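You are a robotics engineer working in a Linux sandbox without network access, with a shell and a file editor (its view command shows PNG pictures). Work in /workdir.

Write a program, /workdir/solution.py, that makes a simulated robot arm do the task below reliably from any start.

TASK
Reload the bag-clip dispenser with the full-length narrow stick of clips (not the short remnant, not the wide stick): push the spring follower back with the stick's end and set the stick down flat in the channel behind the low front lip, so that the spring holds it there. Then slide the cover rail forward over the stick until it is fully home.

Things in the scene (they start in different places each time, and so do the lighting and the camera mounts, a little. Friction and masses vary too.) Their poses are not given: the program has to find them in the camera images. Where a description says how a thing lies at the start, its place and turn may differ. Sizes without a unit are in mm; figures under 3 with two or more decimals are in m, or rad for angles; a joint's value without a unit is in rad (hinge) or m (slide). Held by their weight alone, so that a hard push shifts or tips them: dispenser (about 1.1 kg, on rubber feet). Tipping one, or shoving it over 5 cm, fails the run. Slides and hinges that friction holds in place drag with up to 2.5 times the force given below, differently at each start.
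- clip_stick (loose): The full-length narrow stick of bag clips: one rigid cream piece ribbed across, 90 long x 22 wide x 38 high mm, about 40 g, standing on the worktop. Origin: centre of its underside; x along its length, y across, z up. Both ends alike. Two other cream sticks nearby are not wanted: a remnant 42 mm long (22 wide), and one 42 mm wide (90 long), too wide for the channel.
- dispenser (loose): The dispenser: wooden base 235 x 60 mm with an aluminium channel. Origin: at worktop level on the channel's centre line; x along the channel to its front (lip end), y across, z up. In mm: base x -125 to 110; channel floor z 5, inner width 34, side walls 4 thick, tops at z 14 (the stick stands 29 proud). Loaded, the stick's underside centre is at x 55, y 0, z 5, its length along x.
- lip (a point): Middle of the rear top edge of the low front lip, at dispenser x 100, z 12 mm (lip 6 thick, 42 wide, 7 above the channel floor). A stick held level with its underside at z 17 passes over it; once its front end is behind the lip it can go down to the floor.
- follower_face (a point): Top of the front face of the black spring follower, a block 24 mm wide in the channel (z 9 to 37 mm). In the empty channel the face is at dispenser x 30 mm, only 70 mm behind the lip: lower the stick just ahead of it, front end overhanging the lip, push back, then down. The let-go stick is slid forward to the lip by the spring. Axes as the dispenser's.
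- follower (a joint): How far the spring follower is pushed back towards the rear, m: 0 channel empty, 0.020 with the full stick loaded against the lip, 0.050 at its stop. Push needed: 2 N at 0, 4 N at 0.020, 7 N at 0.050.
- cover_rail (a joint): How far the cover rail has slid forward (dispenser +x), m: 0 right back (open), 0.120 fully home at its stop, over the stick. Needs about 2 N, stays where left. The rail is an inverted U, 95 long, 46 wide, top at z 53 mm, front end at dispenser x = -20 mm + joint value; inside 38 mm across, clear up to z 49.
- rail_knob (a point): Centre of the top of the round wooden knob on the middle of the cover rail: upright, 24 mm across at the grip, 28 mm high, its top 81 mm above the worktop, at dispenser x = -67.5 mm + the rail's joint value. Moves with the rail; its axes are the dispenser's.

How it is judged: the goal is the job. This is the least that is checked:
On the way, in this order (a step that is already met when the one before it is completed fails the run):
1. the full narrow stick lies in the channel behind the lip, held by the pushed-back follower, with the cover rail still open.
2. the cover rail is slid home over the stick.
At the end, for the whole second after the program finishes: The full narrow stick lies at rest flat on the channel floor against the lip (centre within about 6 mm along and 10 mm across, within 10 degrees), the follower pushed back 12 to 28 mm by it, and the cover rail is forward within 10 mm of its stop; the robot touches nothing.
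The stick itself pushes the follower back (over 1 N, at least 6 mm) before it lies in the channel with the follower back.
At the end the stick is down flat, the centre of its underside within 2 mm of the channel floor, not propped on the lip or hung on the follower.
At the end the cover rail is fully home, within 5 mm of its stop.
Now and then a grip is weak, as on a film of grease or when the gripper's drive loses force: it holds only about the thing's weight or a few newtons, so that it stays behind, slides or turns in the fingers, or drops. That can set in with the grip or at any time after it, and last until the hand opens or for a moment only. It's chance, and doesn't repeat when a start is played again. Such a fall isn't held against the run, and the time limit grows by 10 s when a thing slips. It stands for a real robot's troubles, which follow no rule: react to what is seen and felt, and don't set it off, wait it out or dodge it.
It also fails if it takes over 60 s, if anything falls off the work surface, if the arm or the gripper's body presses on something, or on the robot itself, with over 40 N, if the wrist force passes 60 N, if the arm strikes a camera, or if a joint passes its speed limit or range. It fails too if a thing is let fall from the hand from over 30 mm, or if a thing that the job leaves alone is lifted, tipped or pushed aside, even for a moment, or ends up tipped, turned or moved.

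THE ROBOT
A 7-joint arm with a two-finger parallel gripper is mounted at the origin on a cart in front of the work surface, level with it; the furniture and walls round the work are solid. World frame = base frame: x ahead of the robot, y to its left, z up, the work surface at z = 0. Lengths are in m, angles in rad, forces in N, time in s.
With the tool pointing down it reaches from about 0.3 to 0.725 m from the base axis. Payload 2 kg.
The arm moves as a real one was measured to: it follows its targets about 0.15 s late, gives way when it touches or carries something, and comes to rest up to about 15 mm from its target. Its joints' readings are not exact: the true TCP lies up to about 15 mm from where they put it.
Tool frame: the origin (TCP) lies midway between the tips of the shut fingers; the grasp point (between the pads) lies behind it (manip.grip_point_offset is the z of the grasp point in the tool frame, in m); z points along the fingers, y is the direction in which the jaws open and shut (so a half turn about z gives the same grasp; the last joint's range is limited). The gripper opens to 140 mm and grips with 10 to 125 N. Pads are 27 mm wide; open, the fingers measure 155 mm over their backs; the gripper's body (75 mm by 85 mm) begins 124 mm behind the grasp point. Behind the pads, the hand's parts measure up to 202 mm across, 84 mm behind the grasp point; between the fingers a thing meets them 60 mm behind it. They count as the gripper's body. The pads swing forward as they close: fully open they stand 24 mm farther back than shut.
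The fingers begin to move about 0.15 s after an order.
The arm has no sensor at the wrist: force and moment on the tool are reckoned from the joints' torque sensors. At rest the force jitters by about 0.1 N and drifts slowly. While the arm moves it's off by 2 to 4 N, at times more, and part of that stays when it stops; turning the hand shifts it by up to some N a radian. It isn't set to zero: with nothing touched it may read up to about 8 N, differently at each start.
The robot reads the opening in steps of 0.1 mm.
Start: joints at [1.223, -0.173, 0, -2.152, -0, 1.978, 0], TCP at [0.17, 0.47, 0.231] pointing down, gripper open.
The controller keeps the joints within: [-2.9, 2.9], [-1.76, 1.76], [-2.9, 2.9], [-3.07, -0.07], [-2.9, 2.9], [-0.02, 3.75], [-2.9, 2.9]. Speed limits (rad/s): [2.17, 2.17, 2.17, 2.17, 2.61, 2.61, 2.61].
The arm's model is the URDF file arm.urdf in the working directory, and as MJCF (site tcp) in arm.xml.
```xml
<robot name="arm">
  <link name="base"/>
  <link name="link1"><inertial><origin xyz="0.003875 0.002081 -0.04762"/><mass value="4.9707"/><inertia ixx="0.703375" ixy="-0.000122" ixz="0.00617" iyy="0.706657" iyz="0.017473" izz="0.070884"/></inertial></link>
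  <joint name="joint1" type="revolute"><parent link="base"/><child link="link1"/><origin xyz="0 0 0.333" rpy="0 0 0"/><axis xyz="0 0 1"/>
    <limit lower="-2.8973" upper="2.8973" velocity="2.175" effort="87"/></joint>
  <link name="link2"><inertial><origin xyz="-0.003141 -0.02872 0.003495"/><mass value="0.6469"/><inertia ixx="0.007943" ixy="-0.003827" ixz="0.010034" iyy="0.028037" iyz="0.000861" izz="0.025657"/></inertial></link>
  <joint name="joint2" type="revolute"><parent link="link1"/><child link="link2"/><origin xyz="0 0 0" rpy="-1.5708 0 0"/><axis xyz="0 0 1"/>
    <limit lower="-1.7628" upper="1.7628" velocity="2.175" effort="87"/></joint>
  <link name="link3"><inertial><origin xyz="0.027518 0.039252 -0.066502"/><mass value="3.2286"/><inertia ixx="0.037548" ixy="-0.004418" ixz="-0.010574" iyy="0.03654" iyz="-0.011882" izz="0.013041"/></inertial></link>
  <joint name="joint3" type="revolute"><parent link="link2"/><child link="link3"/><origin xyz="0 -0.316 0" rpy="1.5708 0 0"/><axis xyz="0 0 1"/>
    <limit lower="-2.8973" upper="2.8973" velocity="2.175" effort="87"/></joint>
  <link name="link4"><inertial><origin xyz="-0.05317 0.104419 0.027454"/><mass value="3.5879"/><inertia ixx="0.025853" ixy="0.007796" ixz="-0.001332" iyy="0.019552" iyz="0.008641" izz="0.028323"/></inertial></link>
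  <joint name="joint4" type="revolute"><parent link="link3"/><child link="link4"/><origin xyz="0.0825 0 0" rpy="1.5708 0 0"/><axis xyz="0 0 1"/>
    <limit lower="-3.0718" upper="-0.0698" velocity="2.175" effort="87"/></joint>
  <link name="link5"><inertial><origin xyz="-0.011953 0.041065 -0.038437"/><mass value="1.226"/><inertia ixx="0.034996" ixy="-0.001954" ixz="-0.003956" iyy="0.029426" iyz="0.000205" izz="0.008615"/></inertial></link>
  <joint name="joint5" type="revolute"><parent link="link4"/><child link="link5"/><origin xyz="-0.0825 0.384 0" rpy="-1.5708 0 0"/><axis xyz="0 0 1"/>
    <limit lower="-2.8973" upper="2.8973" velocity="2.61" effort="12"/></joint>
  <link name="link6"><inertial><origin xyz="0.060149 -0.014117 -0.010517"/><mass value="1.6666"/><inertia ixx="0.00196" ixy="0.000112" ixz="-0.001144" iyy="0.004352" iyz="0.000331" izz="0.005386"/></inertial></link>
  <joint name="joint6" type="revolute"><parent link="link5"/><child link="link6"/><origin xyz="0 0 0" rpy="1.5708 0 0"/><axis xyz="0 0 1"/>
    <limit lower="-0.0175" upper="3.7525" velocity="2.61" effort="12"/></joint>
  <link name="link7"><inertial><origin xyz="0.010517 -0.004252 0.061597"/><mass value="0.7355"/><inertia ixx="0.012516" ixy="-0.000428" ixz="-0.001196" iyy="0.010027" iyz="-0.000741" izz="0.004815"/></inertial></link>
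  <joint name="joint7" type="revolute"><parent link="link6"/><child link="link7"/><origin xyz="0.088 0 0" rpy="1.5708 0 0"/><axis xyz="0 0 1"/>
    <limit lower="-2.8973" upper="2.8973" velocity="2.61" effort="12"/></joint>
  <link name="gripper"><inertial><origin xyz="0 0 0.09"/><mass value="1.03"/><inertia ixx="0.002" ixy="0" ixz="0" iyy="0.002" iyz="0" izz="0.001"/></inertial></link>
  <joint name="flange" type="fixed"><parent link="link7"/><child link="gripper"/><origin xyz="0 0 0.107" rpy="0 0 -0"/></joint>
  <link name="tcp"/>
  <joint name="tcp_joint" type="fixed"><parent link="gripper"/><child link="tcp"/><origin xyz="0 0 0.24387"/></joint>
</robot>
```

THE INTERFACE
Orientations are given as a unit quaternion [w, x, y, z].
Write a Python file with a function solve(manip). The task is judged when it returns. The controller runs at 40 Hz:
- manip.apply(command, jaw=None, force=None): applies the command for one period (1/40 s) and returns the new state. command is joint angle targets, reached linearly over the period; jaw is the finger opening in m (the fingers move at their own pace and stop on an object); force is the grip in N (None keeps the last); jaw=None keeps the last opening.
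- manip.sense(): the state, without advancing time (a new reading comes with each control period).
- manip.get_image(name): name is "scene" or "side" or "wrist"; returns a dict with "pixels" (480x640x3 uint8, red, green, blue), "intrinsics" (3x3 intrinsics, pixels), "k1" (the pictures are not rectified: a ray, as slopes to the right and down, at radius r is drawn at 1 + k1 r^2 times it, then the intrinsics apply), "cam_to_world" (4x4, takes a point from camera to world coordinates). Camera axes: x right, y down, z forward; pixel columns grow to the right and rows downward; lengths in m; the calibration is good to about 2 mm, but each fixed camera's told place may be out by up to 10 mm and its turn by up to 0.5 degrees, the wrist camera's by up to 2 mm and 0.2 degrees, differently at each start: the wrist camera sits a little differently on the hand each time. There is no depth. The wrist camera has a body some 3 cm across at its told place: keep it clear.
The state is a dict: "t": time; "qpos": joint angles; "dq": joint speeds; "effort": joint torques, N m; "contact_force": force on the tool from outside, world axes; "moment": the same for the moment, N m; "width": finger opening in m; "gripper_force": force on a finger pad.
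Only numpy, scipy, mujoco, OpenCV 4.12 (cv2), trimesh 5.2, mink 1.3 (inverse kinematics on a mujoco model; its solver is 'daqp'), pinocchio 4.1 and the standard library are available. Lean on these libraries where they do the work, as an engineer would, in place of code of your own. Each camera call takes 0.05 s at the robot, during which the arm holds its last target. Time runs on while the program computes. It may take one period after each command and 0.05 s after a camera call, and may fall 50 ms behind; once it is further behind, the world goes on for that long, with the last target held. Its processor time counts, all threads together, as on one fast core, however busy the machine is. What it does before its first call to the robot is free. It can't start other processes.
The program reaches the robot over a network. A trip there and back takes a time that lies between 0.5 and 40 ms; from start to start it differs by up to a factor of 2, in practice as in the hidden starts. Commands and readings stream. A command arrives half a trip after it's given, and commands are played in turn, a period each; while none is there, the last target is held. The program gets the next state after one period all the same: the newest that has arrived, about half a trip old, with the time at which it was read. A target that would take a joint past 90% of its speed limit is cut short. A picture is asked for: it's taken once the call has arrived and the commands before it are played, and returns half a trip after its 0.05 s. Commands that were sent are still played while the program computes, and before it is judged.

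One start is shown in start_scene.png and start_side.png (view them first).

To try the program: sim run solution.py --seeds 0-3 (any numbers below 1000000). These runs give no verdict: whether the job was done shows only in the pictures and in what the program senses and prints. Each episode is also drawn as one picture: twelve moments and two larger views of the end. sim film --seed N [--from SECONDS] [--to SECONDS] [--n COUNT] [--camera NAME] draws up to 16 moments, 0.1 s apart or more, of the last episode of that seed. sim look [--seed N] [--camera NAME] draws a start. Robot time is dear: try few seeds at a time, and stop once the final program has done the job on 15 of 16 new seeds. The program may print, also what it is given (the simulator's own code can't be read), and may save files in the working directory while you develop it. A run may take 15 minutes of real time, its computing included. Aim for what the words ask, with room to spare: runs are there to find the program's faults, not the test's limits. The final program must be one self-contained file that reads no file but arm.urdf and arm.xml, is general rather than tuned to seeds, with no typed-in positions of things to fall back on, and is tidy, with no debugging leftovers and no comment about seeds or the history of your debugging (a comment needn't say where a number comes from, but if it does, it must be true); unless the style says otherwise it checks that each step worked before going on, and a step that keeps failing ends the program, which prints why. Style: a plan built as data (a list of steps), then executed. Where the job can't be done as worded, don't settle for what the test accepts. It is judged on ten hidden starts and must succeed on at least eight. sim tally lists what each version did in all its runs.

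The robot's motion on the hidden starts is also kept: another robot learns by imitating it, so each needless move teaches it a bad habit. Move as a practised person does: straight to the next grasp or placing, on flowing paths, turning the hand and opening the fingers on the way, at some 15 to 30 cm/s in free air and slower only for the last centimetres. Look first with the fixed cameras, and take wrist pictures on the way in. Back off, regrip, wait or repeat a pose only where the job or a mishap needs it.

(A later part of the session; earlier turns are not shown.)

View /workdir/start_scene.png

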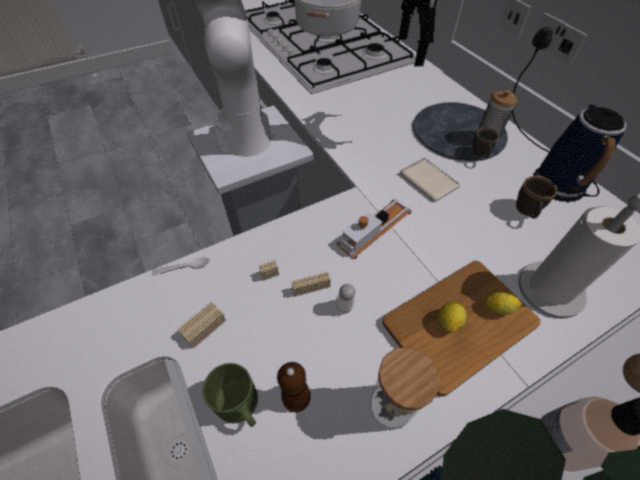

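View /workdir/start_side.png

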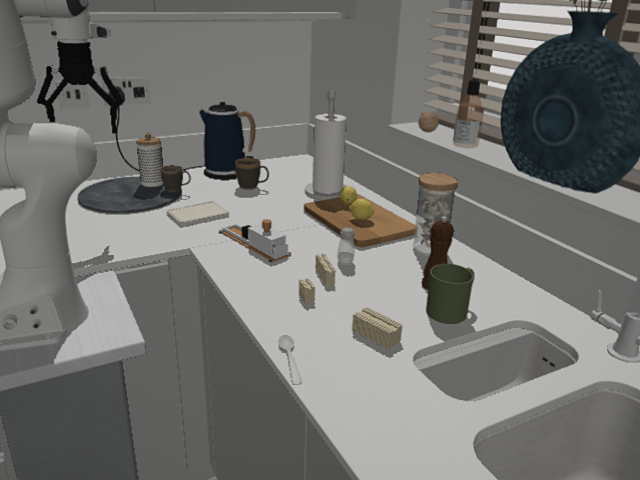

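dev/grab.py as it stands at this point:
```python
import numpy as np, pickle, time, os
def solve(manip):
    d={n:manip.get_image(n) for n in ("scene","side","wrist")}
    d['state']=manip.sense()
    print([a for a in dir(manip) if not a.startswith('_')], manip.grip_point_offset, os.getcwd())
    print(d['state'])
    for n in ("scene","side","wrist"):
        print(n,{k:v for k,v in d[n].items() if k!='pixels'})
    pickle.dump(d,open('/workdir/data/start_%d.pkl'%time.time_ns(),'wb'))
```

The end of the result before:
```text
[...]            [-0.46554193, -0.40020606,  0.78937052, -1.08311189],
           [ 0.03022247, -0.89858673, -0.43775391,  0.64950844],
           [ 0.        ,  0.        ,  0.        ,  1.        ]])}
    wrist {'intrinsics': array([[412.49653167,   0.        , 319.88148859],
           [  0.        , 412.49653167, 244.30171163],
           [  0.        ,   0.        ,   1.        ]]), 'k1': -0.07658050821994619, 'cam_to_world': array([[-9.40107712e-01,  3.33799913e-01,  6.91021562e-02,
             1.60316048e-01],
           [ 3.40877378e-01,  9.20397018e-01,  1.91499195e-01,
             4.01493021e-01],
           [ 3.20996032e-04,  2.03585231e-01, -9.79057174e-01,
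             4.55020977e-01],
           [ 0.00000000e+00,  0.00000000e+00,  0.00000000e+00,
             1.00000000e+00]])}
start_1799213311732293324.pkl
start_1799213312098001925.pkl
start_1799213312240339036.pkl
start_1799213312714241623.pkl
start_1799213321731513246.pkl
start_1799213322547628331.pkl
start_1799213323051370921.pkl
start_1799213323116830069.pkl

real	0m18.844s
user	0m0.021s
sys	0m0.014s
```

```bash
cd /workdir; cat > dev/common.py <<'E'
import numpy as np, cv2, pickle, glob
def project(im,P):
    T=im['cam_to_world'];K=im['intrinsics']
    c=(np.asarray(P)-T[:3,3])@T[:3,:3]
    s=c[...,:2]/c[...,2:]
    s=s*(1+im['k1']*(s**2).sum(-1,keepdims=True))
    return s*[K[0,0],K[1,1]]+K[:2,2]
def top(im,z=0,x=(0.2,0.8),y=(-0.45,0.3),res=0.001):
    X,Y=np.meshgrid(np.arange(x[1],x[0],-res),np.arange(y[1],y[0],-res),indexing='ij')
    uv=project(im,np.stack([X,Y,0*X+z],-1)).astype(np.float32)
    return cv2.remap(im['pixels'],uv[...,0],uv[...,1],cv2.INTER_CUBIC)
def save(p,a): cv2.imwrite(p,np.ascontiguousarray(a[...,::-1]))
E
cat > dev/v1.py <<'E'
from common import *
D=[pickle.load(open(f,'rb')) for f in sorted(glob.glob('../data/start_*'))]
t=[top(d['scene'],0.0,res=0.0015) for d in D]
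save('../pics/a.png',np.vstack([np.hstack(t[:4]),np.hstack(t[4:])]))
t=[np.hstack([cv2.resize(d['scene']['pixels'][180:350,160:450],None,fx=3,fy=3,interpolation=cv2.INTER_CUBIC),cv2.resize(d['side']['pixels'][190:360,170:460],None,fx=3,fy=3,interpolation=cv2.INTER_CUBIC)]) for d in D[:3]]
save('../pics/b.png',np.vstack(t))
E
cd dev; python v1.py
```

View /workdir/pics/a.png

View /workdir/pics/b.png

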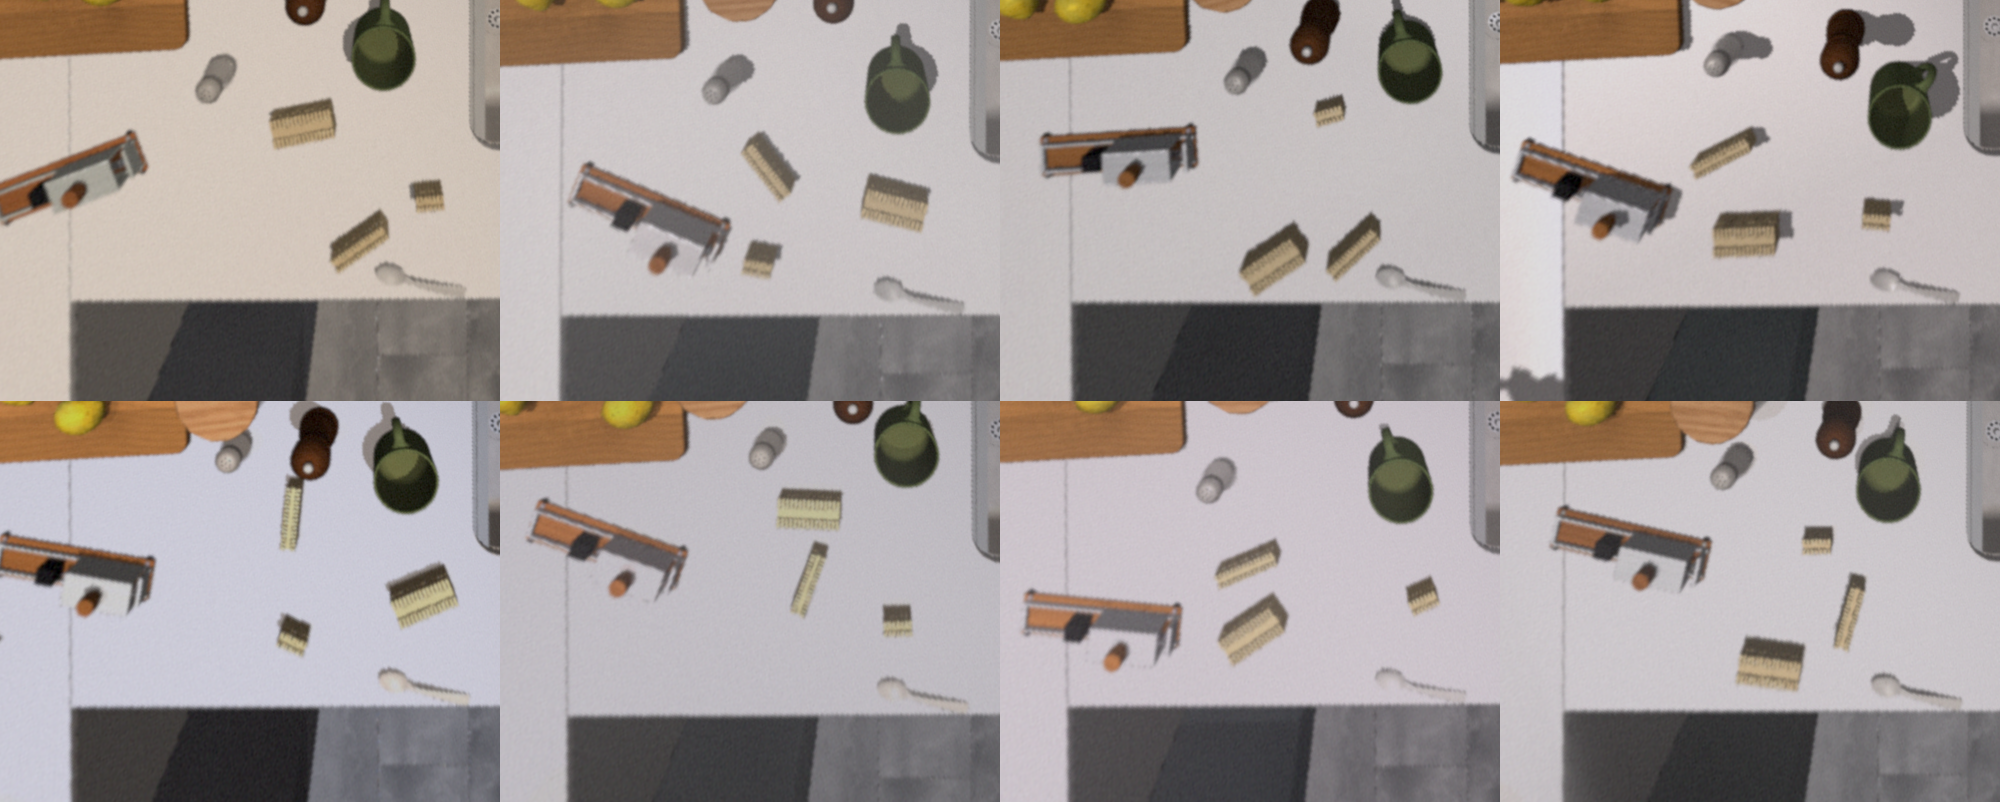

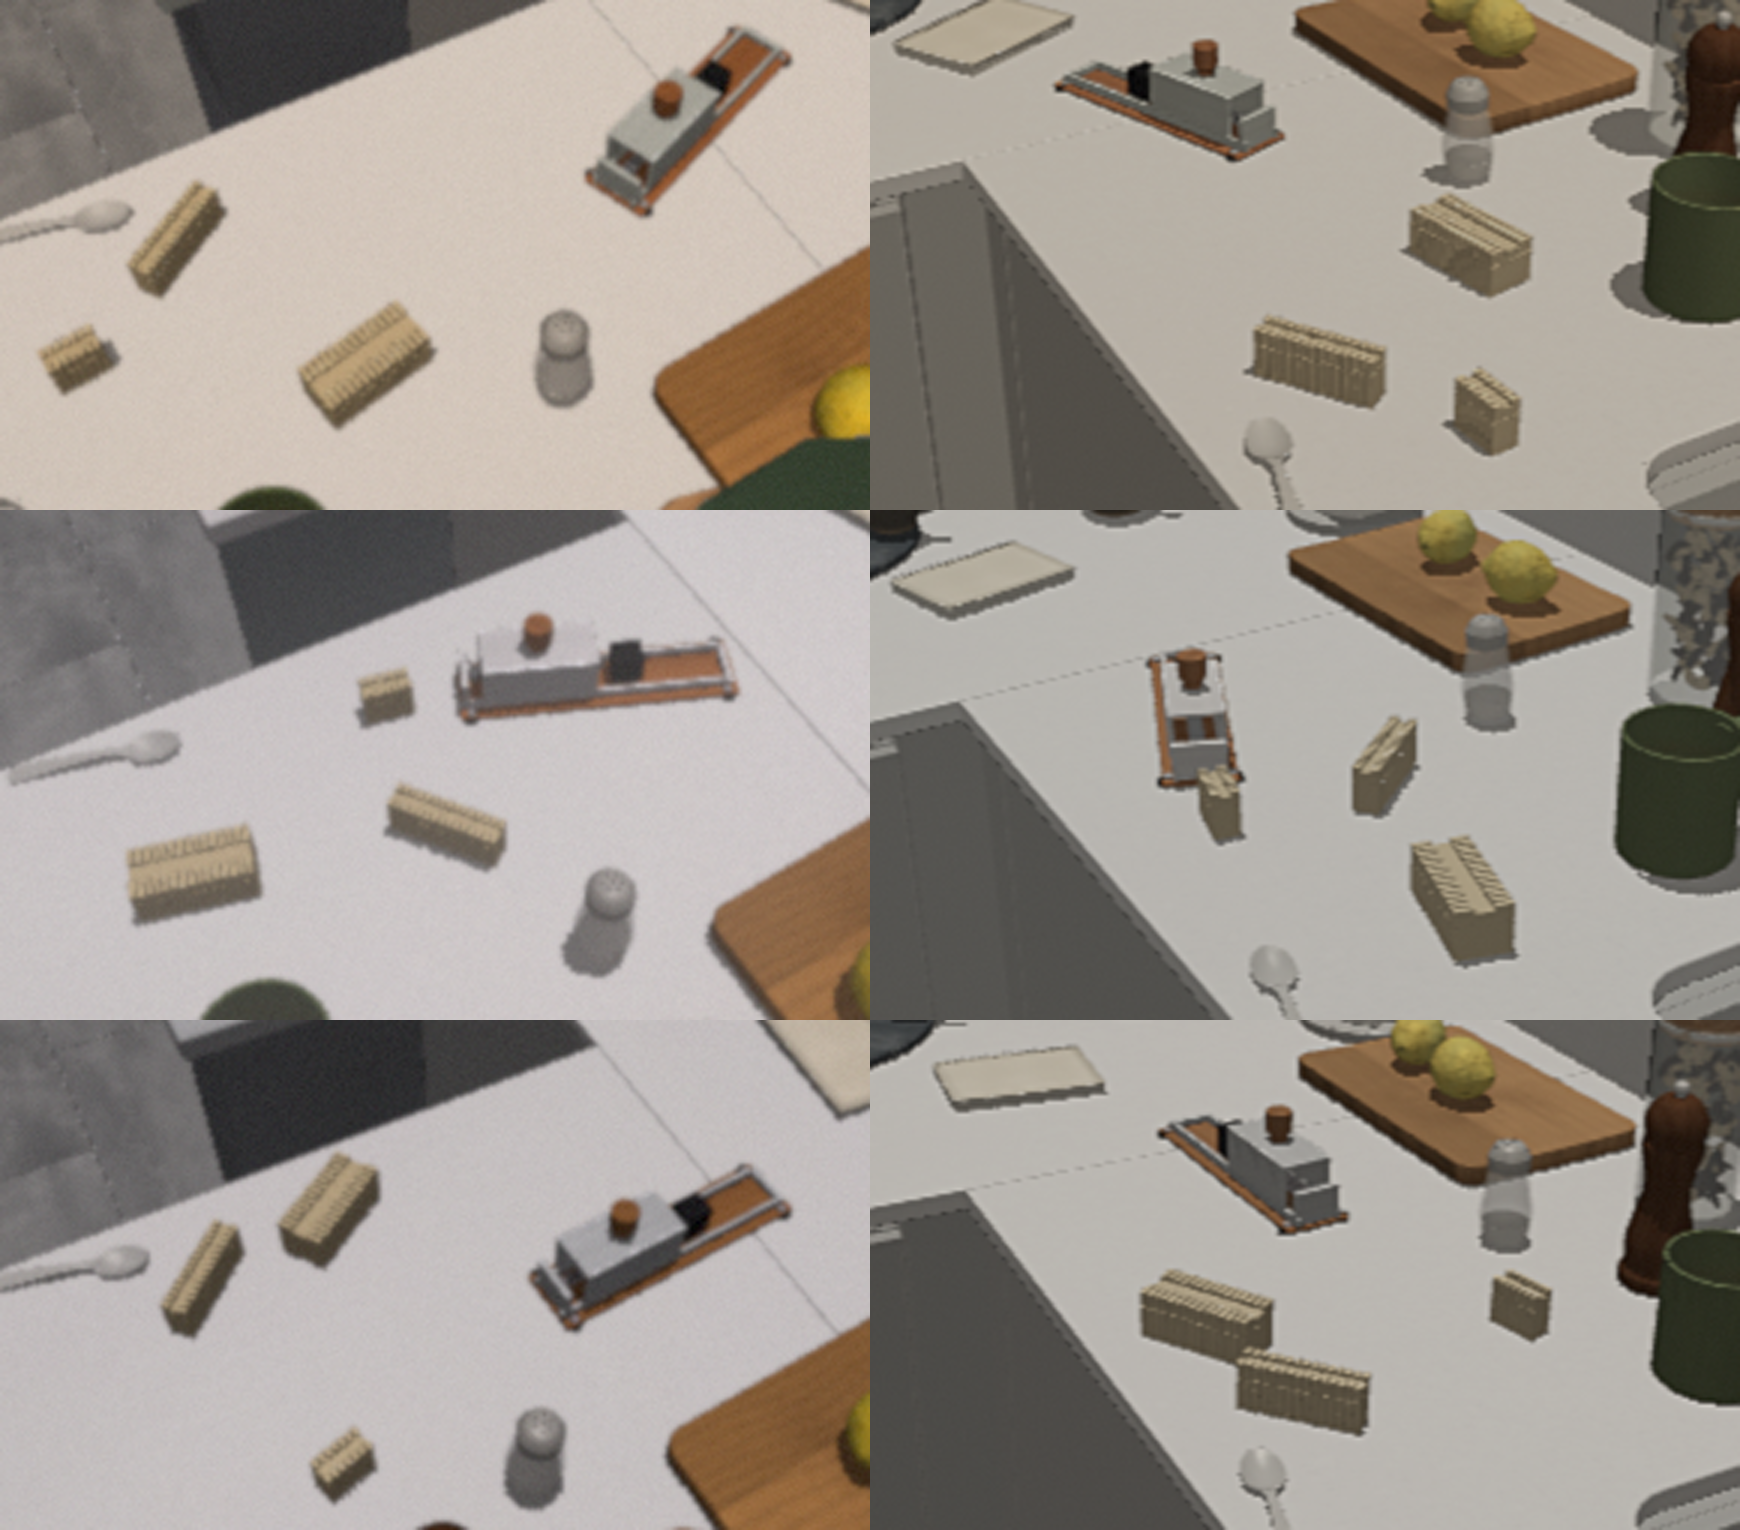

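```bash
cd /workdir; sed -i '/print/d;/for n in ("scene","side","wrist"):$/d' dev/grab.py; sim run dev/grab.py --seeds 8-19 >/dev/null; cat > dev/v2.py <<'E'
from common import *
import mujoco
D=[pickle.load(open(f,'rb')) for f in sorted(glob.glob('../data/start_*'))]
m=mujoco.MjModel.from_xml_path('../arm.xml');d=mujoco.MjData(m)
d.qpos[:]=D[0]['state']['qpos'];mujoco.mj_kinematics(m,d)
T=np.eye(4);T[:3,:3]=d.site_xmat[0].reshape(3,3);T[:3,3]=d.site_xpos[0]
np.set_printoptions(precision=4,suppress=True);print(T);print(np.linalg.inv(T)@D[0]['wrist']['cam_to_world'])
t=[top(d['scene'],0.0,y=(-0.45,0.45),x=(0.25,0.85),res=0.002) for d in D[8:]]
save('../pics/a.png',np.vstack([np.hstack(t[i:i+4]) for i in (0,4,8)]))
rows=[]
for d in D[:8]:
    r=[]
    for n,sl in (('scene',np.s_[170:370,150:470]),('side',np.s_[180:380,160:480])):
        p=cv2.GaussianBlur(d[n]['pixels'].astype(np.float32),(0,0),0.7)[sl]+4
        w=np.median(p.reshape(-1,3),0);L=np.log(p/w)
        a=L[...,0]-L[...,1];b=L[...,1]-L[...,2]
        r+=[np.dstack([np.clip(a*400,0,255),np.clip(b*400,0,255),0*a]).astype(np.uint8)]
    rows.append(np.hstack(r))
    print(w)
save('../pics/b.png',np.vstack([np.hstack(rows[i:i+2]) for i in (0,2,4,6)]))
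E
cd dev; python v2.py
```

View /workdir/pics/a.png

View /workdir/pics/b.png

```text
[[ 0.3408  0.9401 -0.0007  0.1704]
 [ 0.9401 -0.3408 -0.002   0.4699]
 [-0.0021  0.     -1.      0.23  ]
 [ 0.      0.      0.      1.    ]]
[[ 0.0001  0.9786  0.2057 -0.0682]
 [-1.      0.0001 -0.0003  0.0139]
 [-0.0003 -0.2057  0.9786 -0.2248]
 [ 0.      0.      0.      1.    ]]
[175.9949 167.7922 152.4178]
[173.3816 168.5182 160.3769]
[166.2611 160.9583 152.7715]
[166.6935 162.0349 154.9252]
[190.9479 185.6164 177.8632]
[170.9036 167.7294 161.105 ]
[159.667  154.9507 150.0407]
[189.289  184.7463 176.2133]
```

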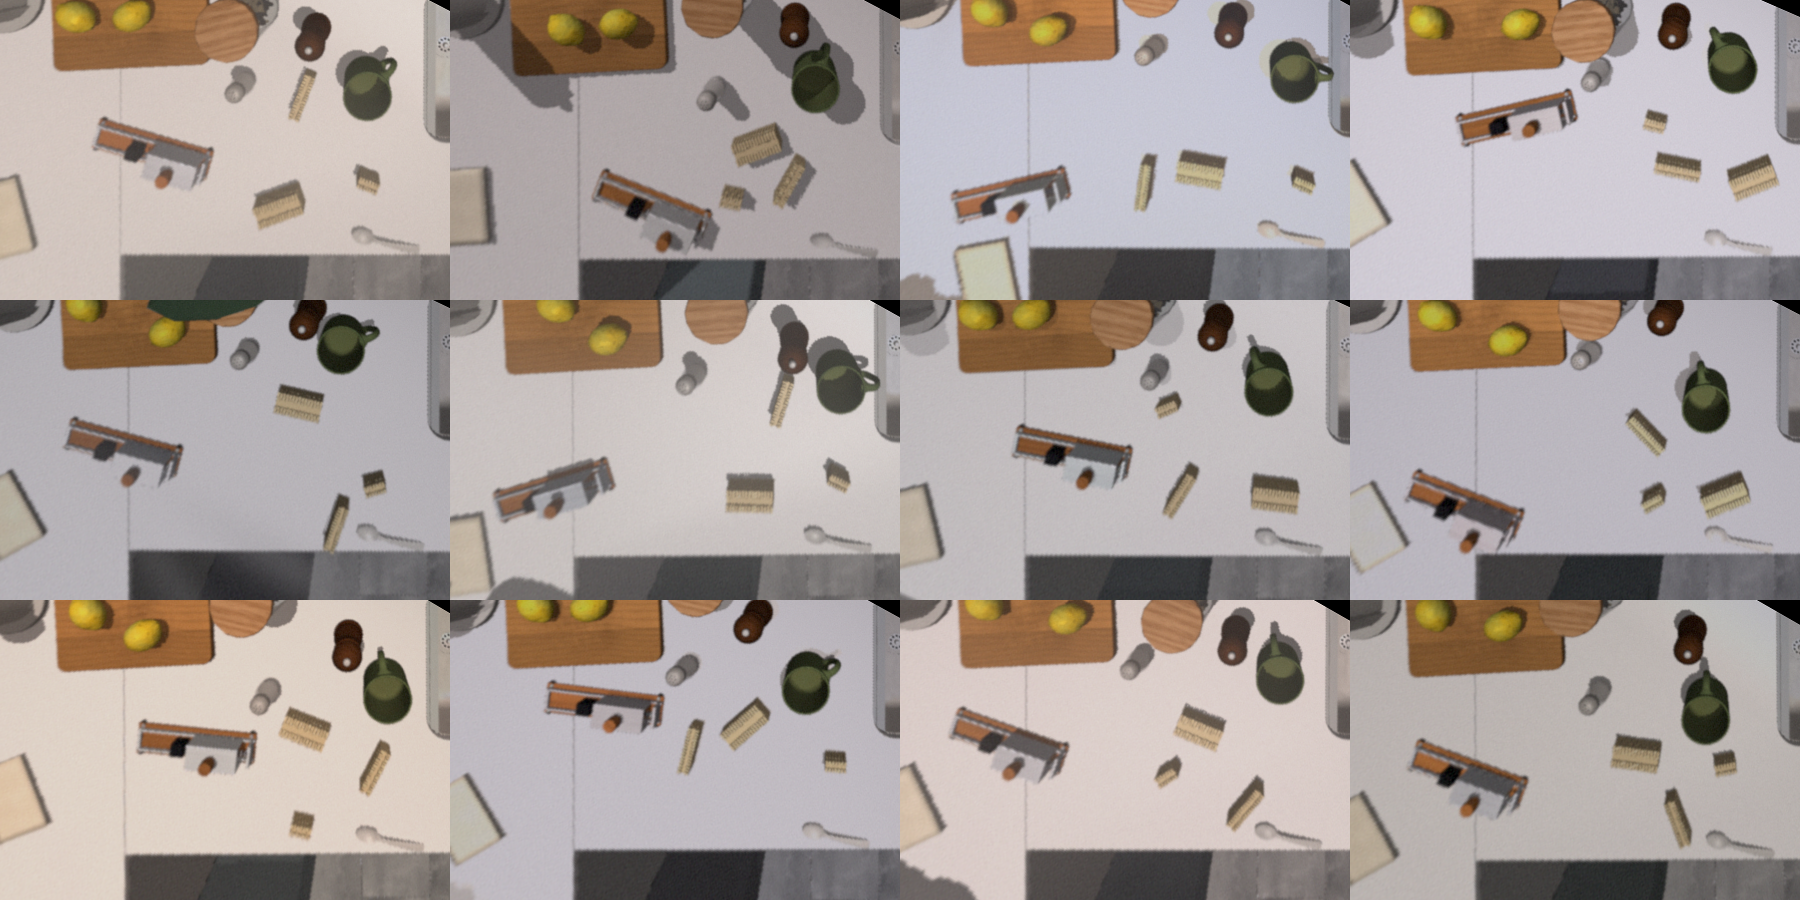

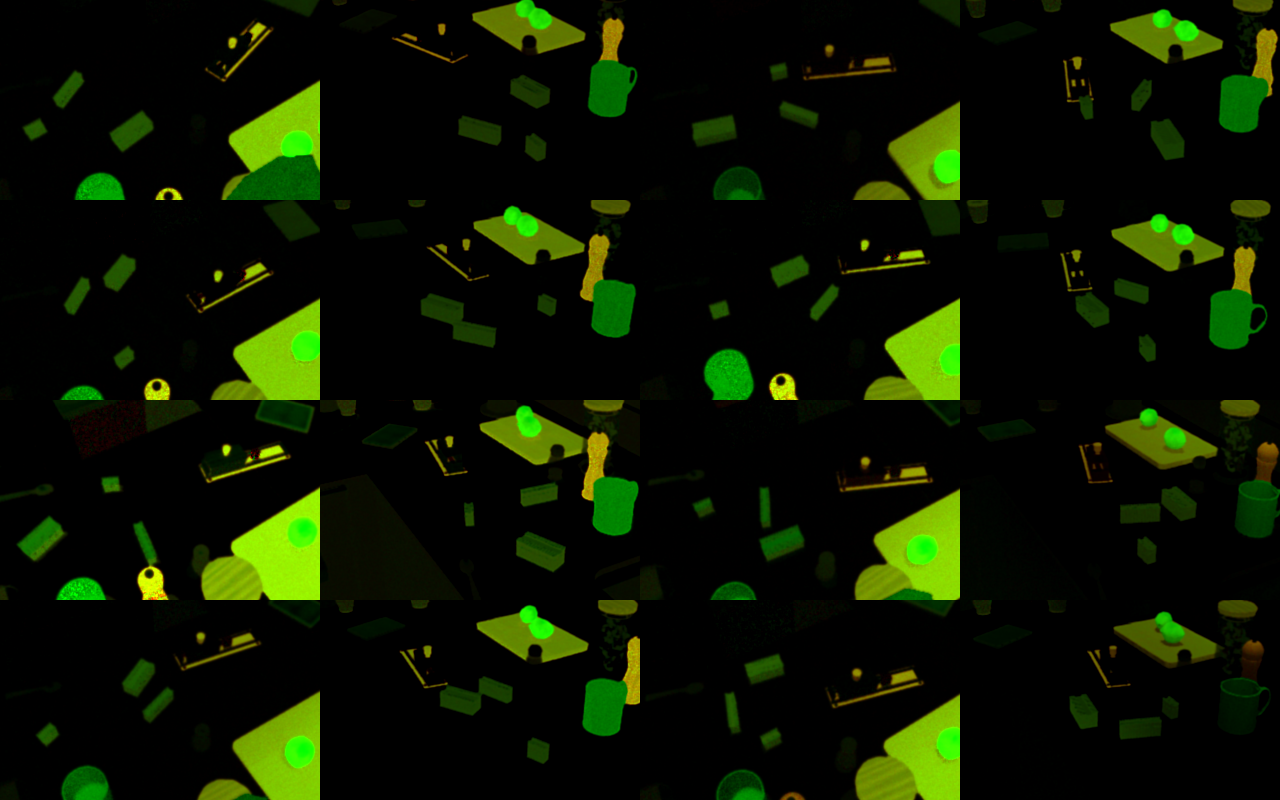

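```bash
cd /workdir; cat > dev/vis.py <<'E'
import cv2, numpy as np
from scipy.optimize import least_squares
from scipy.spatial.transform import Rotation
cv2.setNumThreads(1)
MM=1e-3
STICK=np.array([90,22,38])*MM
OTHER_STICKS=(np.array([42,22,38])*MM,np.array([90,42,38])*MM)
REACH=(0.28,0.78)
UNIT_BOX=np.array([[x,y,z] for x in(-.5,.5) for y in(-.5,.5) for z in(-.5,.5)])

def rot_z(a):
    c,s=np.cos(a),np.sin(a)
    return np.array([[c,-s,0],[s,c,0],[0,0,1]])

class View:
    def __init__(self,shot,white=None):
        self.pixels=shot['pixels'];self.T=np.array(shot['cam_to_world']);K=np.array(shot['intrinsics']);self.k1=shot['k1']
        self.f,self.c=K[[0,1],[0,1]],K[:2,2]
        rgb=cv2.GaussianBlur(self.pixels.astype(np.float32),(0,0),0.8)+4
        sample=rgb[::8,::8].reshape(-1,3);lum=sample.sum(1)
        white=np.median(sample[lum>=np.percentile(lum,65)],0)
        r,g,b=cv2.split(cv2.log(rgb));w=np.log(white)
        self.red=r-g-(w[0]-w[1]);self.yellow=g-b-(w[1]-w[2]);self.light=g-w[1]
    def project(self,P):
        c=(P-self.T[:3,3])@self.T[:3,:3]
        s=c[...,:2]/c[...,2:]
        return s*(1+self.k1*(s*s).sum(-1,keepdims=True))*self.f+self.c
    def slopes(self,uv):
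        d=(uv-self.c)/self.f;s=d
        for _ in range(3): s=d/(1+self.k1*(s*s).sum(-1,keepdims=True))
        return s
    def on_plane(self,uv,z):
        s=self.slopes(np.asarray(uv,float))
        ray=np.concatenate([s,np.ones_like(s[...,:1])],-1)@self.T[:3,:3].T
        return self.T[:3,3]+ray*(z-self.T[2,3])/np.minimum(ray[...,2:],-1e-6)
    def cream(self):
        return ((self.yellow>0.12)&(self.yellow<0.65)&(self.red>-0.08)&(self.red<0.08+0.35*self.yellow)&(self.light>-2)).astype(np.uint8)
    def wood(self):
        return np.clip((self.red-0.12)/0.15,0,1)
def lookup(img,uv):
    uv=uv.astype(np.float32)
    return cv2.remap(img,uv,None,cv2.INTER_LINEAR,borderMode=cv2.BORDER_CONSTANT)
def in_reach(p):
    r=np.hypot(p[...,0],p[...,1]);return (r>REACH[0])&(r<REACH[1])&(p[...,0]>0)

ANG=np.linspace(0,2*np.pi,24,endpoint=False);DIRS=np.stack([np.cos(ANG),np.sin(ANG)])
def survey_sticks(v):
    mask=cv2.morphologyEx(v.cream(),cv2.MORPH_OPEN,np.ones((3,3),np.uint8))
    out=[]
    yaws=np.radians(np.arange(0,180,3));Rs=np.array([rot_z(a) for a in yaws])
    for c in cv2.findContours(mask,cv2.RETR_EXTERNAL,cv2.CHAIN_APPROX_NONE)[0]:
        area=cv2.contourArea(c);c=c[:,0].astype(float)
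        p=v.on_plane((c.min(0)+c.max(0))/2,STICK[2]/2)
        px=np.linalg.norm(p-v.T[:3,3])/v.f[0]
        if not in_reach(p) or not 6e-4<area*px*px<9e-3: continue
        h=(c@DIRS).max(0)+0.3
        fits=[]
        for size in (STICK,*OTHER_STICKS):
            m=(v.project(p+np.einsum('nij,kj->nki',Rs,UNIT_BOX*size))@DIRS).max(1)
            e=h-m;shift=e@DIRS.T/12;e-=shift@DIRS
            err=np.sqrt((e*e).mean(1))*px;i=err.argmin()
            fits.append((err[i],v.on_plane(v.project(p)+shift[i],STICK[2]/2),yaws[i]))
        fill=area/cv2.contourArea(cv2.convexHull(c.astype(np.float32)))
        out.append((fits,fill))
    return out

def grid(xs,ys,z): return np.array([[x,y,z] for x in xs for y in ys])*MM
CUES=[(grid((55,70,85),(-7,0,7),5),'wood',1),(grid((-72,-63),(-4,4),78),'wood',1),
      (grid(range(-110,101,30),(-26,26),5),'wood',1),(grid((8,20),(-5,5),35),'dark',1),
      (grid((-105,-35),(-12,12),53),'wood',-1),
      (np.vstack([grid(range(-110,101,42),(-42,42),0),grid((-138,123),(-20,20),0)]),'wood',-1)]
def place(poses,pts):
    c,s=np.cos(poses[:,2:3]),np.sin(poses[:,2:3])
    return np.stack([poses[:,:1]+c*pts[:,0]-s*pts[:,1],poses[:,1:2]+s*pts[:,0]+c*pts[:,1],np.broadcast_to(pts[:,2],(len(poses),len(pts)))],-1)
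def survey_dispenser(v):
    maps={'wood':v.wood(),'dark':np.clip((-v.light-0.5)/0.5,0,1)}
    maps['dark']*=1-maps['wood']
    def score(poses):
        return sum(w*lookup(maps[k],v.project(place(poses,pts))).mean(1) for pts,k,w in CUES)
    wood=(maps['wood']>0.5).astype(np.uint8)
    wood-=cv2.morphologyEx(wood,cv2.MORPH_OPEN,np.ones((17,17),np.uint8))
    core=cv2.erode(wood,np.ones((3,3),np.uint8))
    uv=np.argwhere(core[::2,::2])[:,::-1]*2
    p=v.on_plane(uv,5*MM);p=p[in_reach(p)]
    yaw=np.radians(np.arange(0,360,10))
    poses=np.stack(np.broadcast_arrays(p[:,:1]-0.07*np.cos(yaw),p[:,1:2]-0.07*np.sin(yaw),yaw),-1).reshape(-1,3)
    n=len(poses)
    poses=poses[lookup(maps['wood'],v.project(place(poses,CUES[1][0]))).max(1)>0.5]
    best=poses[np.argsort(-score(poses))[:6]]
    steps=np.array([[x,y,a] for x in(-1,0,1) for y in(-1,0,1) for a in(-1,0,1)])*[1,1,10]
    for d in (6,4,3,2,1):
        trial=best[:,None]+steps*d*MM
        s=score(trial.reshape(-1,3)).reshape(len(best),-1)
        best=trial[np.arange(len(best)),s.argmax(1)]
    i=s.max(1).argmax()
    return best[i],s.max(),n,len(poses)
E
cat > dev/v3.py <<'E'
from common import *
from vis import *
import time
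np.set_printoptions(precision=3,suppress=True,linewidth=200)
D=[pickle.load(open(f,'rb')) for f in sorted(glob.glob('../data/start_*'))]
for d in D:
  for n in ('scene','side'):
    t=time.process_time();v=View(d[n]);t1=time.process_time();S=survey_sticks(v);t2=time.process_time();r=survey_dispenser(v);t3=time.process_time()
    S.sort(key=lambda s:s[0][0][0])
    print(n[:4],'%d %d %d'%((t1-t)*1e3,(t2-t1)*1e3,(t3-t2)*1e3),r[0],'%.2f'%r[1],r[2:],S[0][0][0][1][:2],'%.2f'%S[0][0][0][2],[(' '.join('%.1f'%(f[0]*1e3) for f in s[0]),round(s[1],2)) for s in S[:3]])
E
cd dev; OMP_NUM_THREADS=1 python v3.py
```

```text
scen 15 4 10 [0.532 0.206 1.94 ] 3.30 (1656, 73) [ 0.625 -0.157] 1.73 [('2.9 17.2 5.1', 0.96), ('5.2 12.4 11.0', 0.94), ('22.2 5.8 27.0', 0.94)]
side 10 4 10 [0.526 0.193 1.855] 2.95 (1188, 225) [ 0.615 -0.172] 1.83 [('2.0 13.3 4.3', 0.96), ('4.2 12.2 8.3', 0.96), ('14.0 3.5 18.7', 0.96)]
scen 9 4 8 [0.49  0.088 1.202] 3.31 (1872, 190) [ 0.504 -0.291] 1.31 [('2.3 17.1 6.8', 0.91), ('7.0 11.3 13.1', 0.87), ('15.7 29.7 9.1', 0.64)]
side 8 3 10 [ 0.726 -0.021  1.546] 1.94 (1044, 233) [ 0.51  -0.299] 1.41 [('3.0 11.7 3.7', 0.96), ('5.0 4.9 10.6', 0.97), ('11.7 3.3 17.2', 0.92)]
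scen 6 4 12 [0.575 0.133 1.681] 3.16 (3168, 326) [ 0.426 -0.115] 2.09 [('2.8 14.8 5.5', 0.96), ('5.2 11.4 11.5', 0.94), ('22.8 5.6 27.9', 0.96)]
side 8 3 10 [ 0.733 -0.042  1.446] 2.44 (1188, 287) [ 0.64  -0.203] 1.05 [('12.9 4.2 17.4', 0.95), ('27.2 42.5 24.5', 0.74)]
scen 8 5 11 [0.531 0.172 1.262] 3.44 (3204, 175) [ 0.462 -0.075] 1.57 [('2.1 15.9 5.3', 0.95), ('4.5 11.2 11.0', 0.95), ('17.9 5.7 23.7', 0.77)]
side 5 3 8 [ 0.754 -0.007  1.541] 2.07 (648, 144) [ 0.472 -0.066] 1.68 [('2.6 11.6 3.1', 0.96), ('3.6 10.8 6.9', 0.96), ('13.2 3.5 18.4', 0.95)]
scen 5 6 16 [0.555 0.193 1.411] 3.48 (5040, 863) [ 0.521 -0.332] 1.94 [('3.4 20.5 3.9', 0.97), ('3.6 12.6 10.5', 0.94), ('10.9 24.9 6.0', 0.9)]
side 6 4 10 [ 0.712 -0.226  0.843] 2.04 (1332, 321) [ 0.519 -0.319] 2.04 [('2.2 16.8 3.0', 0.96), ('3.2 12.3 6.7', 0.96), ('11.9 3.3 17.6', 0.94)]
scen 5 4 13 [0.59  0.15  1.232] 3.47 (3312, 652) [ 0.647 -0.166] 1.52 [('2.7 18.1 4.6', 0.96), ('4.7 10.5 11.4', 0.94), ('22.0 6.6 26.9', 0.94)]
side 9 4 11 [ 0.779 -0.019  1.76 ] 1.72 (1296, 465) [ 0.649 -0.172] 1.62 [('1.9 12.0 3.9', 0.96), ('5.0 12.4 8.4', 0.95), ('14.4 4.4 19.4', 0.96)]
scen 7 4 10 [0.475 0.158 1.481] 3.41 (1908, 215) [ 0.471 -0.084] 2.09 [('3.0 14.8 5.5', 0.96), ('5.5 11.4 11.6', 0.97), ('8.7 20.1 7.3', 0.91)]
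side 5 3 9 [0.743 0.028 1.436] 1.94 (864, 142) [ 0.528 -0.318] 1.05 [('13.5 3.3 17.6', 0.95), ('25.0 41.5 22.4', 0.71)]
scen 5 4 10 [0.591 0.115 1.346] 3.45 (4248, 570) [ 0.419 -0.109] 1.47 [('2.5 15.4 6.4', 0.95), ('5.7 9.6 12.6', 0.93), ('18.7 33.8 12.4', 0.57)]
side 5 3 10 [0.774 0.098 1.605] 1.97 (1512, 378) [ 0.421 -0.11 ] 1.52 [('3.0 9.5 4.1', 0.96), ('5.2 11.8 8.6', 0.95)]
scen 9 5 11 [0.556 0.152 1.306] 3.38 (2448, 198) [ 0.45  -0.112] 1.83 [('3.2 14.1 7.6', 0.91), ('5.7 11.1 12.4', 0.94), ('10.5 25.2 4.9', 0.85)]
side 7 2 7 [0.747 0.058 1.336] 1.23 (396, 86) [ 0.67  -0.152] 3.04 [('6.1 11.5 9.1', 0.94)]
scen 7 5 11 [0.446 0.059 1.212] 3.44 (2520, 200) [ 0.572 -0.166] 1.88 [('3.3 18.2 4.0', 0.96), ('4.0 11.8 10.7', 0.93), ('14.7 5.9 20.2', 0.63)]
side 7 3 8 [0.772 0.051 1.501] 1.63 (288, 49) [ 0.6  -0.13] 1.83 [('7.1 11.1 10.1', 0.79), ('9.1 11.8 12.5', 0.54)]
scen 7 5 13 [0.46  0.238 1.805] 3.25 (2772, 618) [ 0.523 -0.153] 1.36 [('2.9 18.2 4.0', 0.96), ('4.3 10.4 10.7', 0.93), ('20.3 3.5 25.5', 0.95)]
side 9 4 13 [0.766 0.084 1.725] 2.51 (2664, 689) [ 0.511 -0.168] 1.41 [('3.0 8.8 5.6', 0.87), ('5.7 10.6 8.8', 0.84), ('15.3 5.1 21.1', 0.94)]
scen 6 5 11 [0.614 0.126 1.765] 3.52 (3204, 532) [ 0.508 -0.351] 1.94 [('2.8 19.2 5.4', 0.96), ('4.8 13.7 10.8', 0.94), ('15.9 34.7 12.7', 0.66)]
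side 6 4 9 [0.61  0.123 1.785] 2.31 (468, 130) [ 0.516 -0.337] 1.88 [('8.4 11.5 12.2', 0.91), ('12.9 5.7 18.3', 0.89), ('14.1 5.9 19.8', 0.9)]
scen 5 4 12 [0.56  0.214 1.326] 3.30 (3276, 804) [ 0.653 -0.151] 1.31 [('2.7 17.6 4.9', 0.95), ('4.6 9.8 11.4', 0.93), ('13.4 4.9 18.3', 0.47)]
side 5 3 8 [0.765 0.038 1.82 ] 1.93 (792, 123) [ 0.639 -0.144] 1.47 [('3.1 9.8 4.2', 0.95), ('5.6 12.5 9.4', 0.96), ('14.2 4.1 18.6', 0.96)]
scen 6 4 15 [0.468 0.259 1.88 ] 2.48 (3024, 876) [ 0.466 -0.152] 1.57 [('5.4 13.2 10.9', 0.94), ('7.8 9.0 14.5', 0.9), ('13.3 10.8 19.9', 0.79)]
side 9 3 10 [0.461 0.235 1.765] 2.28 (2484, 651) [ 0.467 -0.166] 1.68 [('2.5 11.1 4.2', 0.96), ('4.5 12.4 7.9', 0.96), ('14.1 4.2 19.8', 0.98)]
scen 7 4 10 [0.55  0.116 1.376] 3.45 (2844, 203) [ 0.475 -0.299] 1.41 [('2.8 18.7 4.5', 0.95), ('4.9 9.7 11.4', 0.94), ('12.5 5.5 15.7', 0.85)]
side 10 4 9 [ 0.745 -0.034  1.451] 2.30 (756, 196) [ 0.476 -0.301] 1.57 [('3.2 12.1 3.7', 0.95), ('5.0 12.8 8.4', 0.95), ('12.1 4.2 16.2', 0.98)]
scen 9 4 12 [0.446 0.231 1.222] 3.46 (4752, 993) [ 0.475 -0.298] 1.94 [('2.7 18.2 5.2', 0.97), ('4.4 13.2 10.8', 0.95), ('12.7 7.0 17.6', 0.86)]
side 8 6 10 [0.76  0.076 1.581] 2.89 (1404, 241) [ 0.469 -0.303] 2.04 [('2.0 15.4 3.8', 0.97), ('4.6 4.9 10.6', 0.96), ('12.9 3.7 17.0', 0.97)]
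scen 8 4 13 [0.567 0.072 1.501] 3.24 (5868, 1025) [ 0.602 -0.163] 1.20 [('2.8 17.5 4.8', 0.96), ('4.9 11.7 11.7', 0.94), ('10.0 13.6 12.5', 0.76)]
side 8 3 14 [ 0.709 -0.005  1.362] 1.86 (3096, 911) [ 0.59  -0.172] 1.26 [('3.9 9.3 3.6', 0.96), ('4.3 13.5 8.1', 0.98), ('12.8 3.9 18.4', 0.94)]
scen 9 5 14 [0.647 0.151 1.456] 3.35 (3672, 948) [ 0.613 -0.144] 2.25 [('4.0 16.8 4.6', 0.96), ('4.7 10.3 11.2', 0.93), ('8.8 13.9 10.9', 0.85)]
side 8 4 10 [0.643 0.032 2.074] 2.52 (756, 255) [ 0.608 -0.152] 2.36 [('1.4 16.1 3.5', 0.95), ('3.2 13.4 6.3', 0.95), ('11.1 5.3 15.4', 0.74)]
scen 8 5 10 [0.575 0.244 1.272] 3.15 (2196, 214) [ 0.6   -0.151] 1.15 [('2.6 15.0 7.9', 0.92), ('6.1 10.5 12.4', 0.92), ('13.8 27.5 8.1', 0.55)]
side 9 3 7 [ 0.736 -0.008  1.456] 1.99 (576, 145) [ 0.599 -0.137] 1.26 [('3.6 9.3 3.8', 0.95), ('4.1 13.4 7.9', 0.95), ('12.3 3.8 16.4', 0.97)]
scen 7 4 11 [0.51  0.225 1.236] 3.42 (3312, 261) [ 0.554 -0.127] 1.41 [('2.8 17.1 4.8', 0.95), ('4.8 10.8 11.2', 0.94), ('16.6 5.0 22.3', 0.79)]
side 9 4 9 [0.524 0.233 1.192] 2.29 (936, 140) [ 0.564 -0.124] 1.57 [('2.5 10.9 3.4', 0.95), ('3.5 9.8 8.1', 0.96), ('13.4 3.6 17.9', 0.97)]
```

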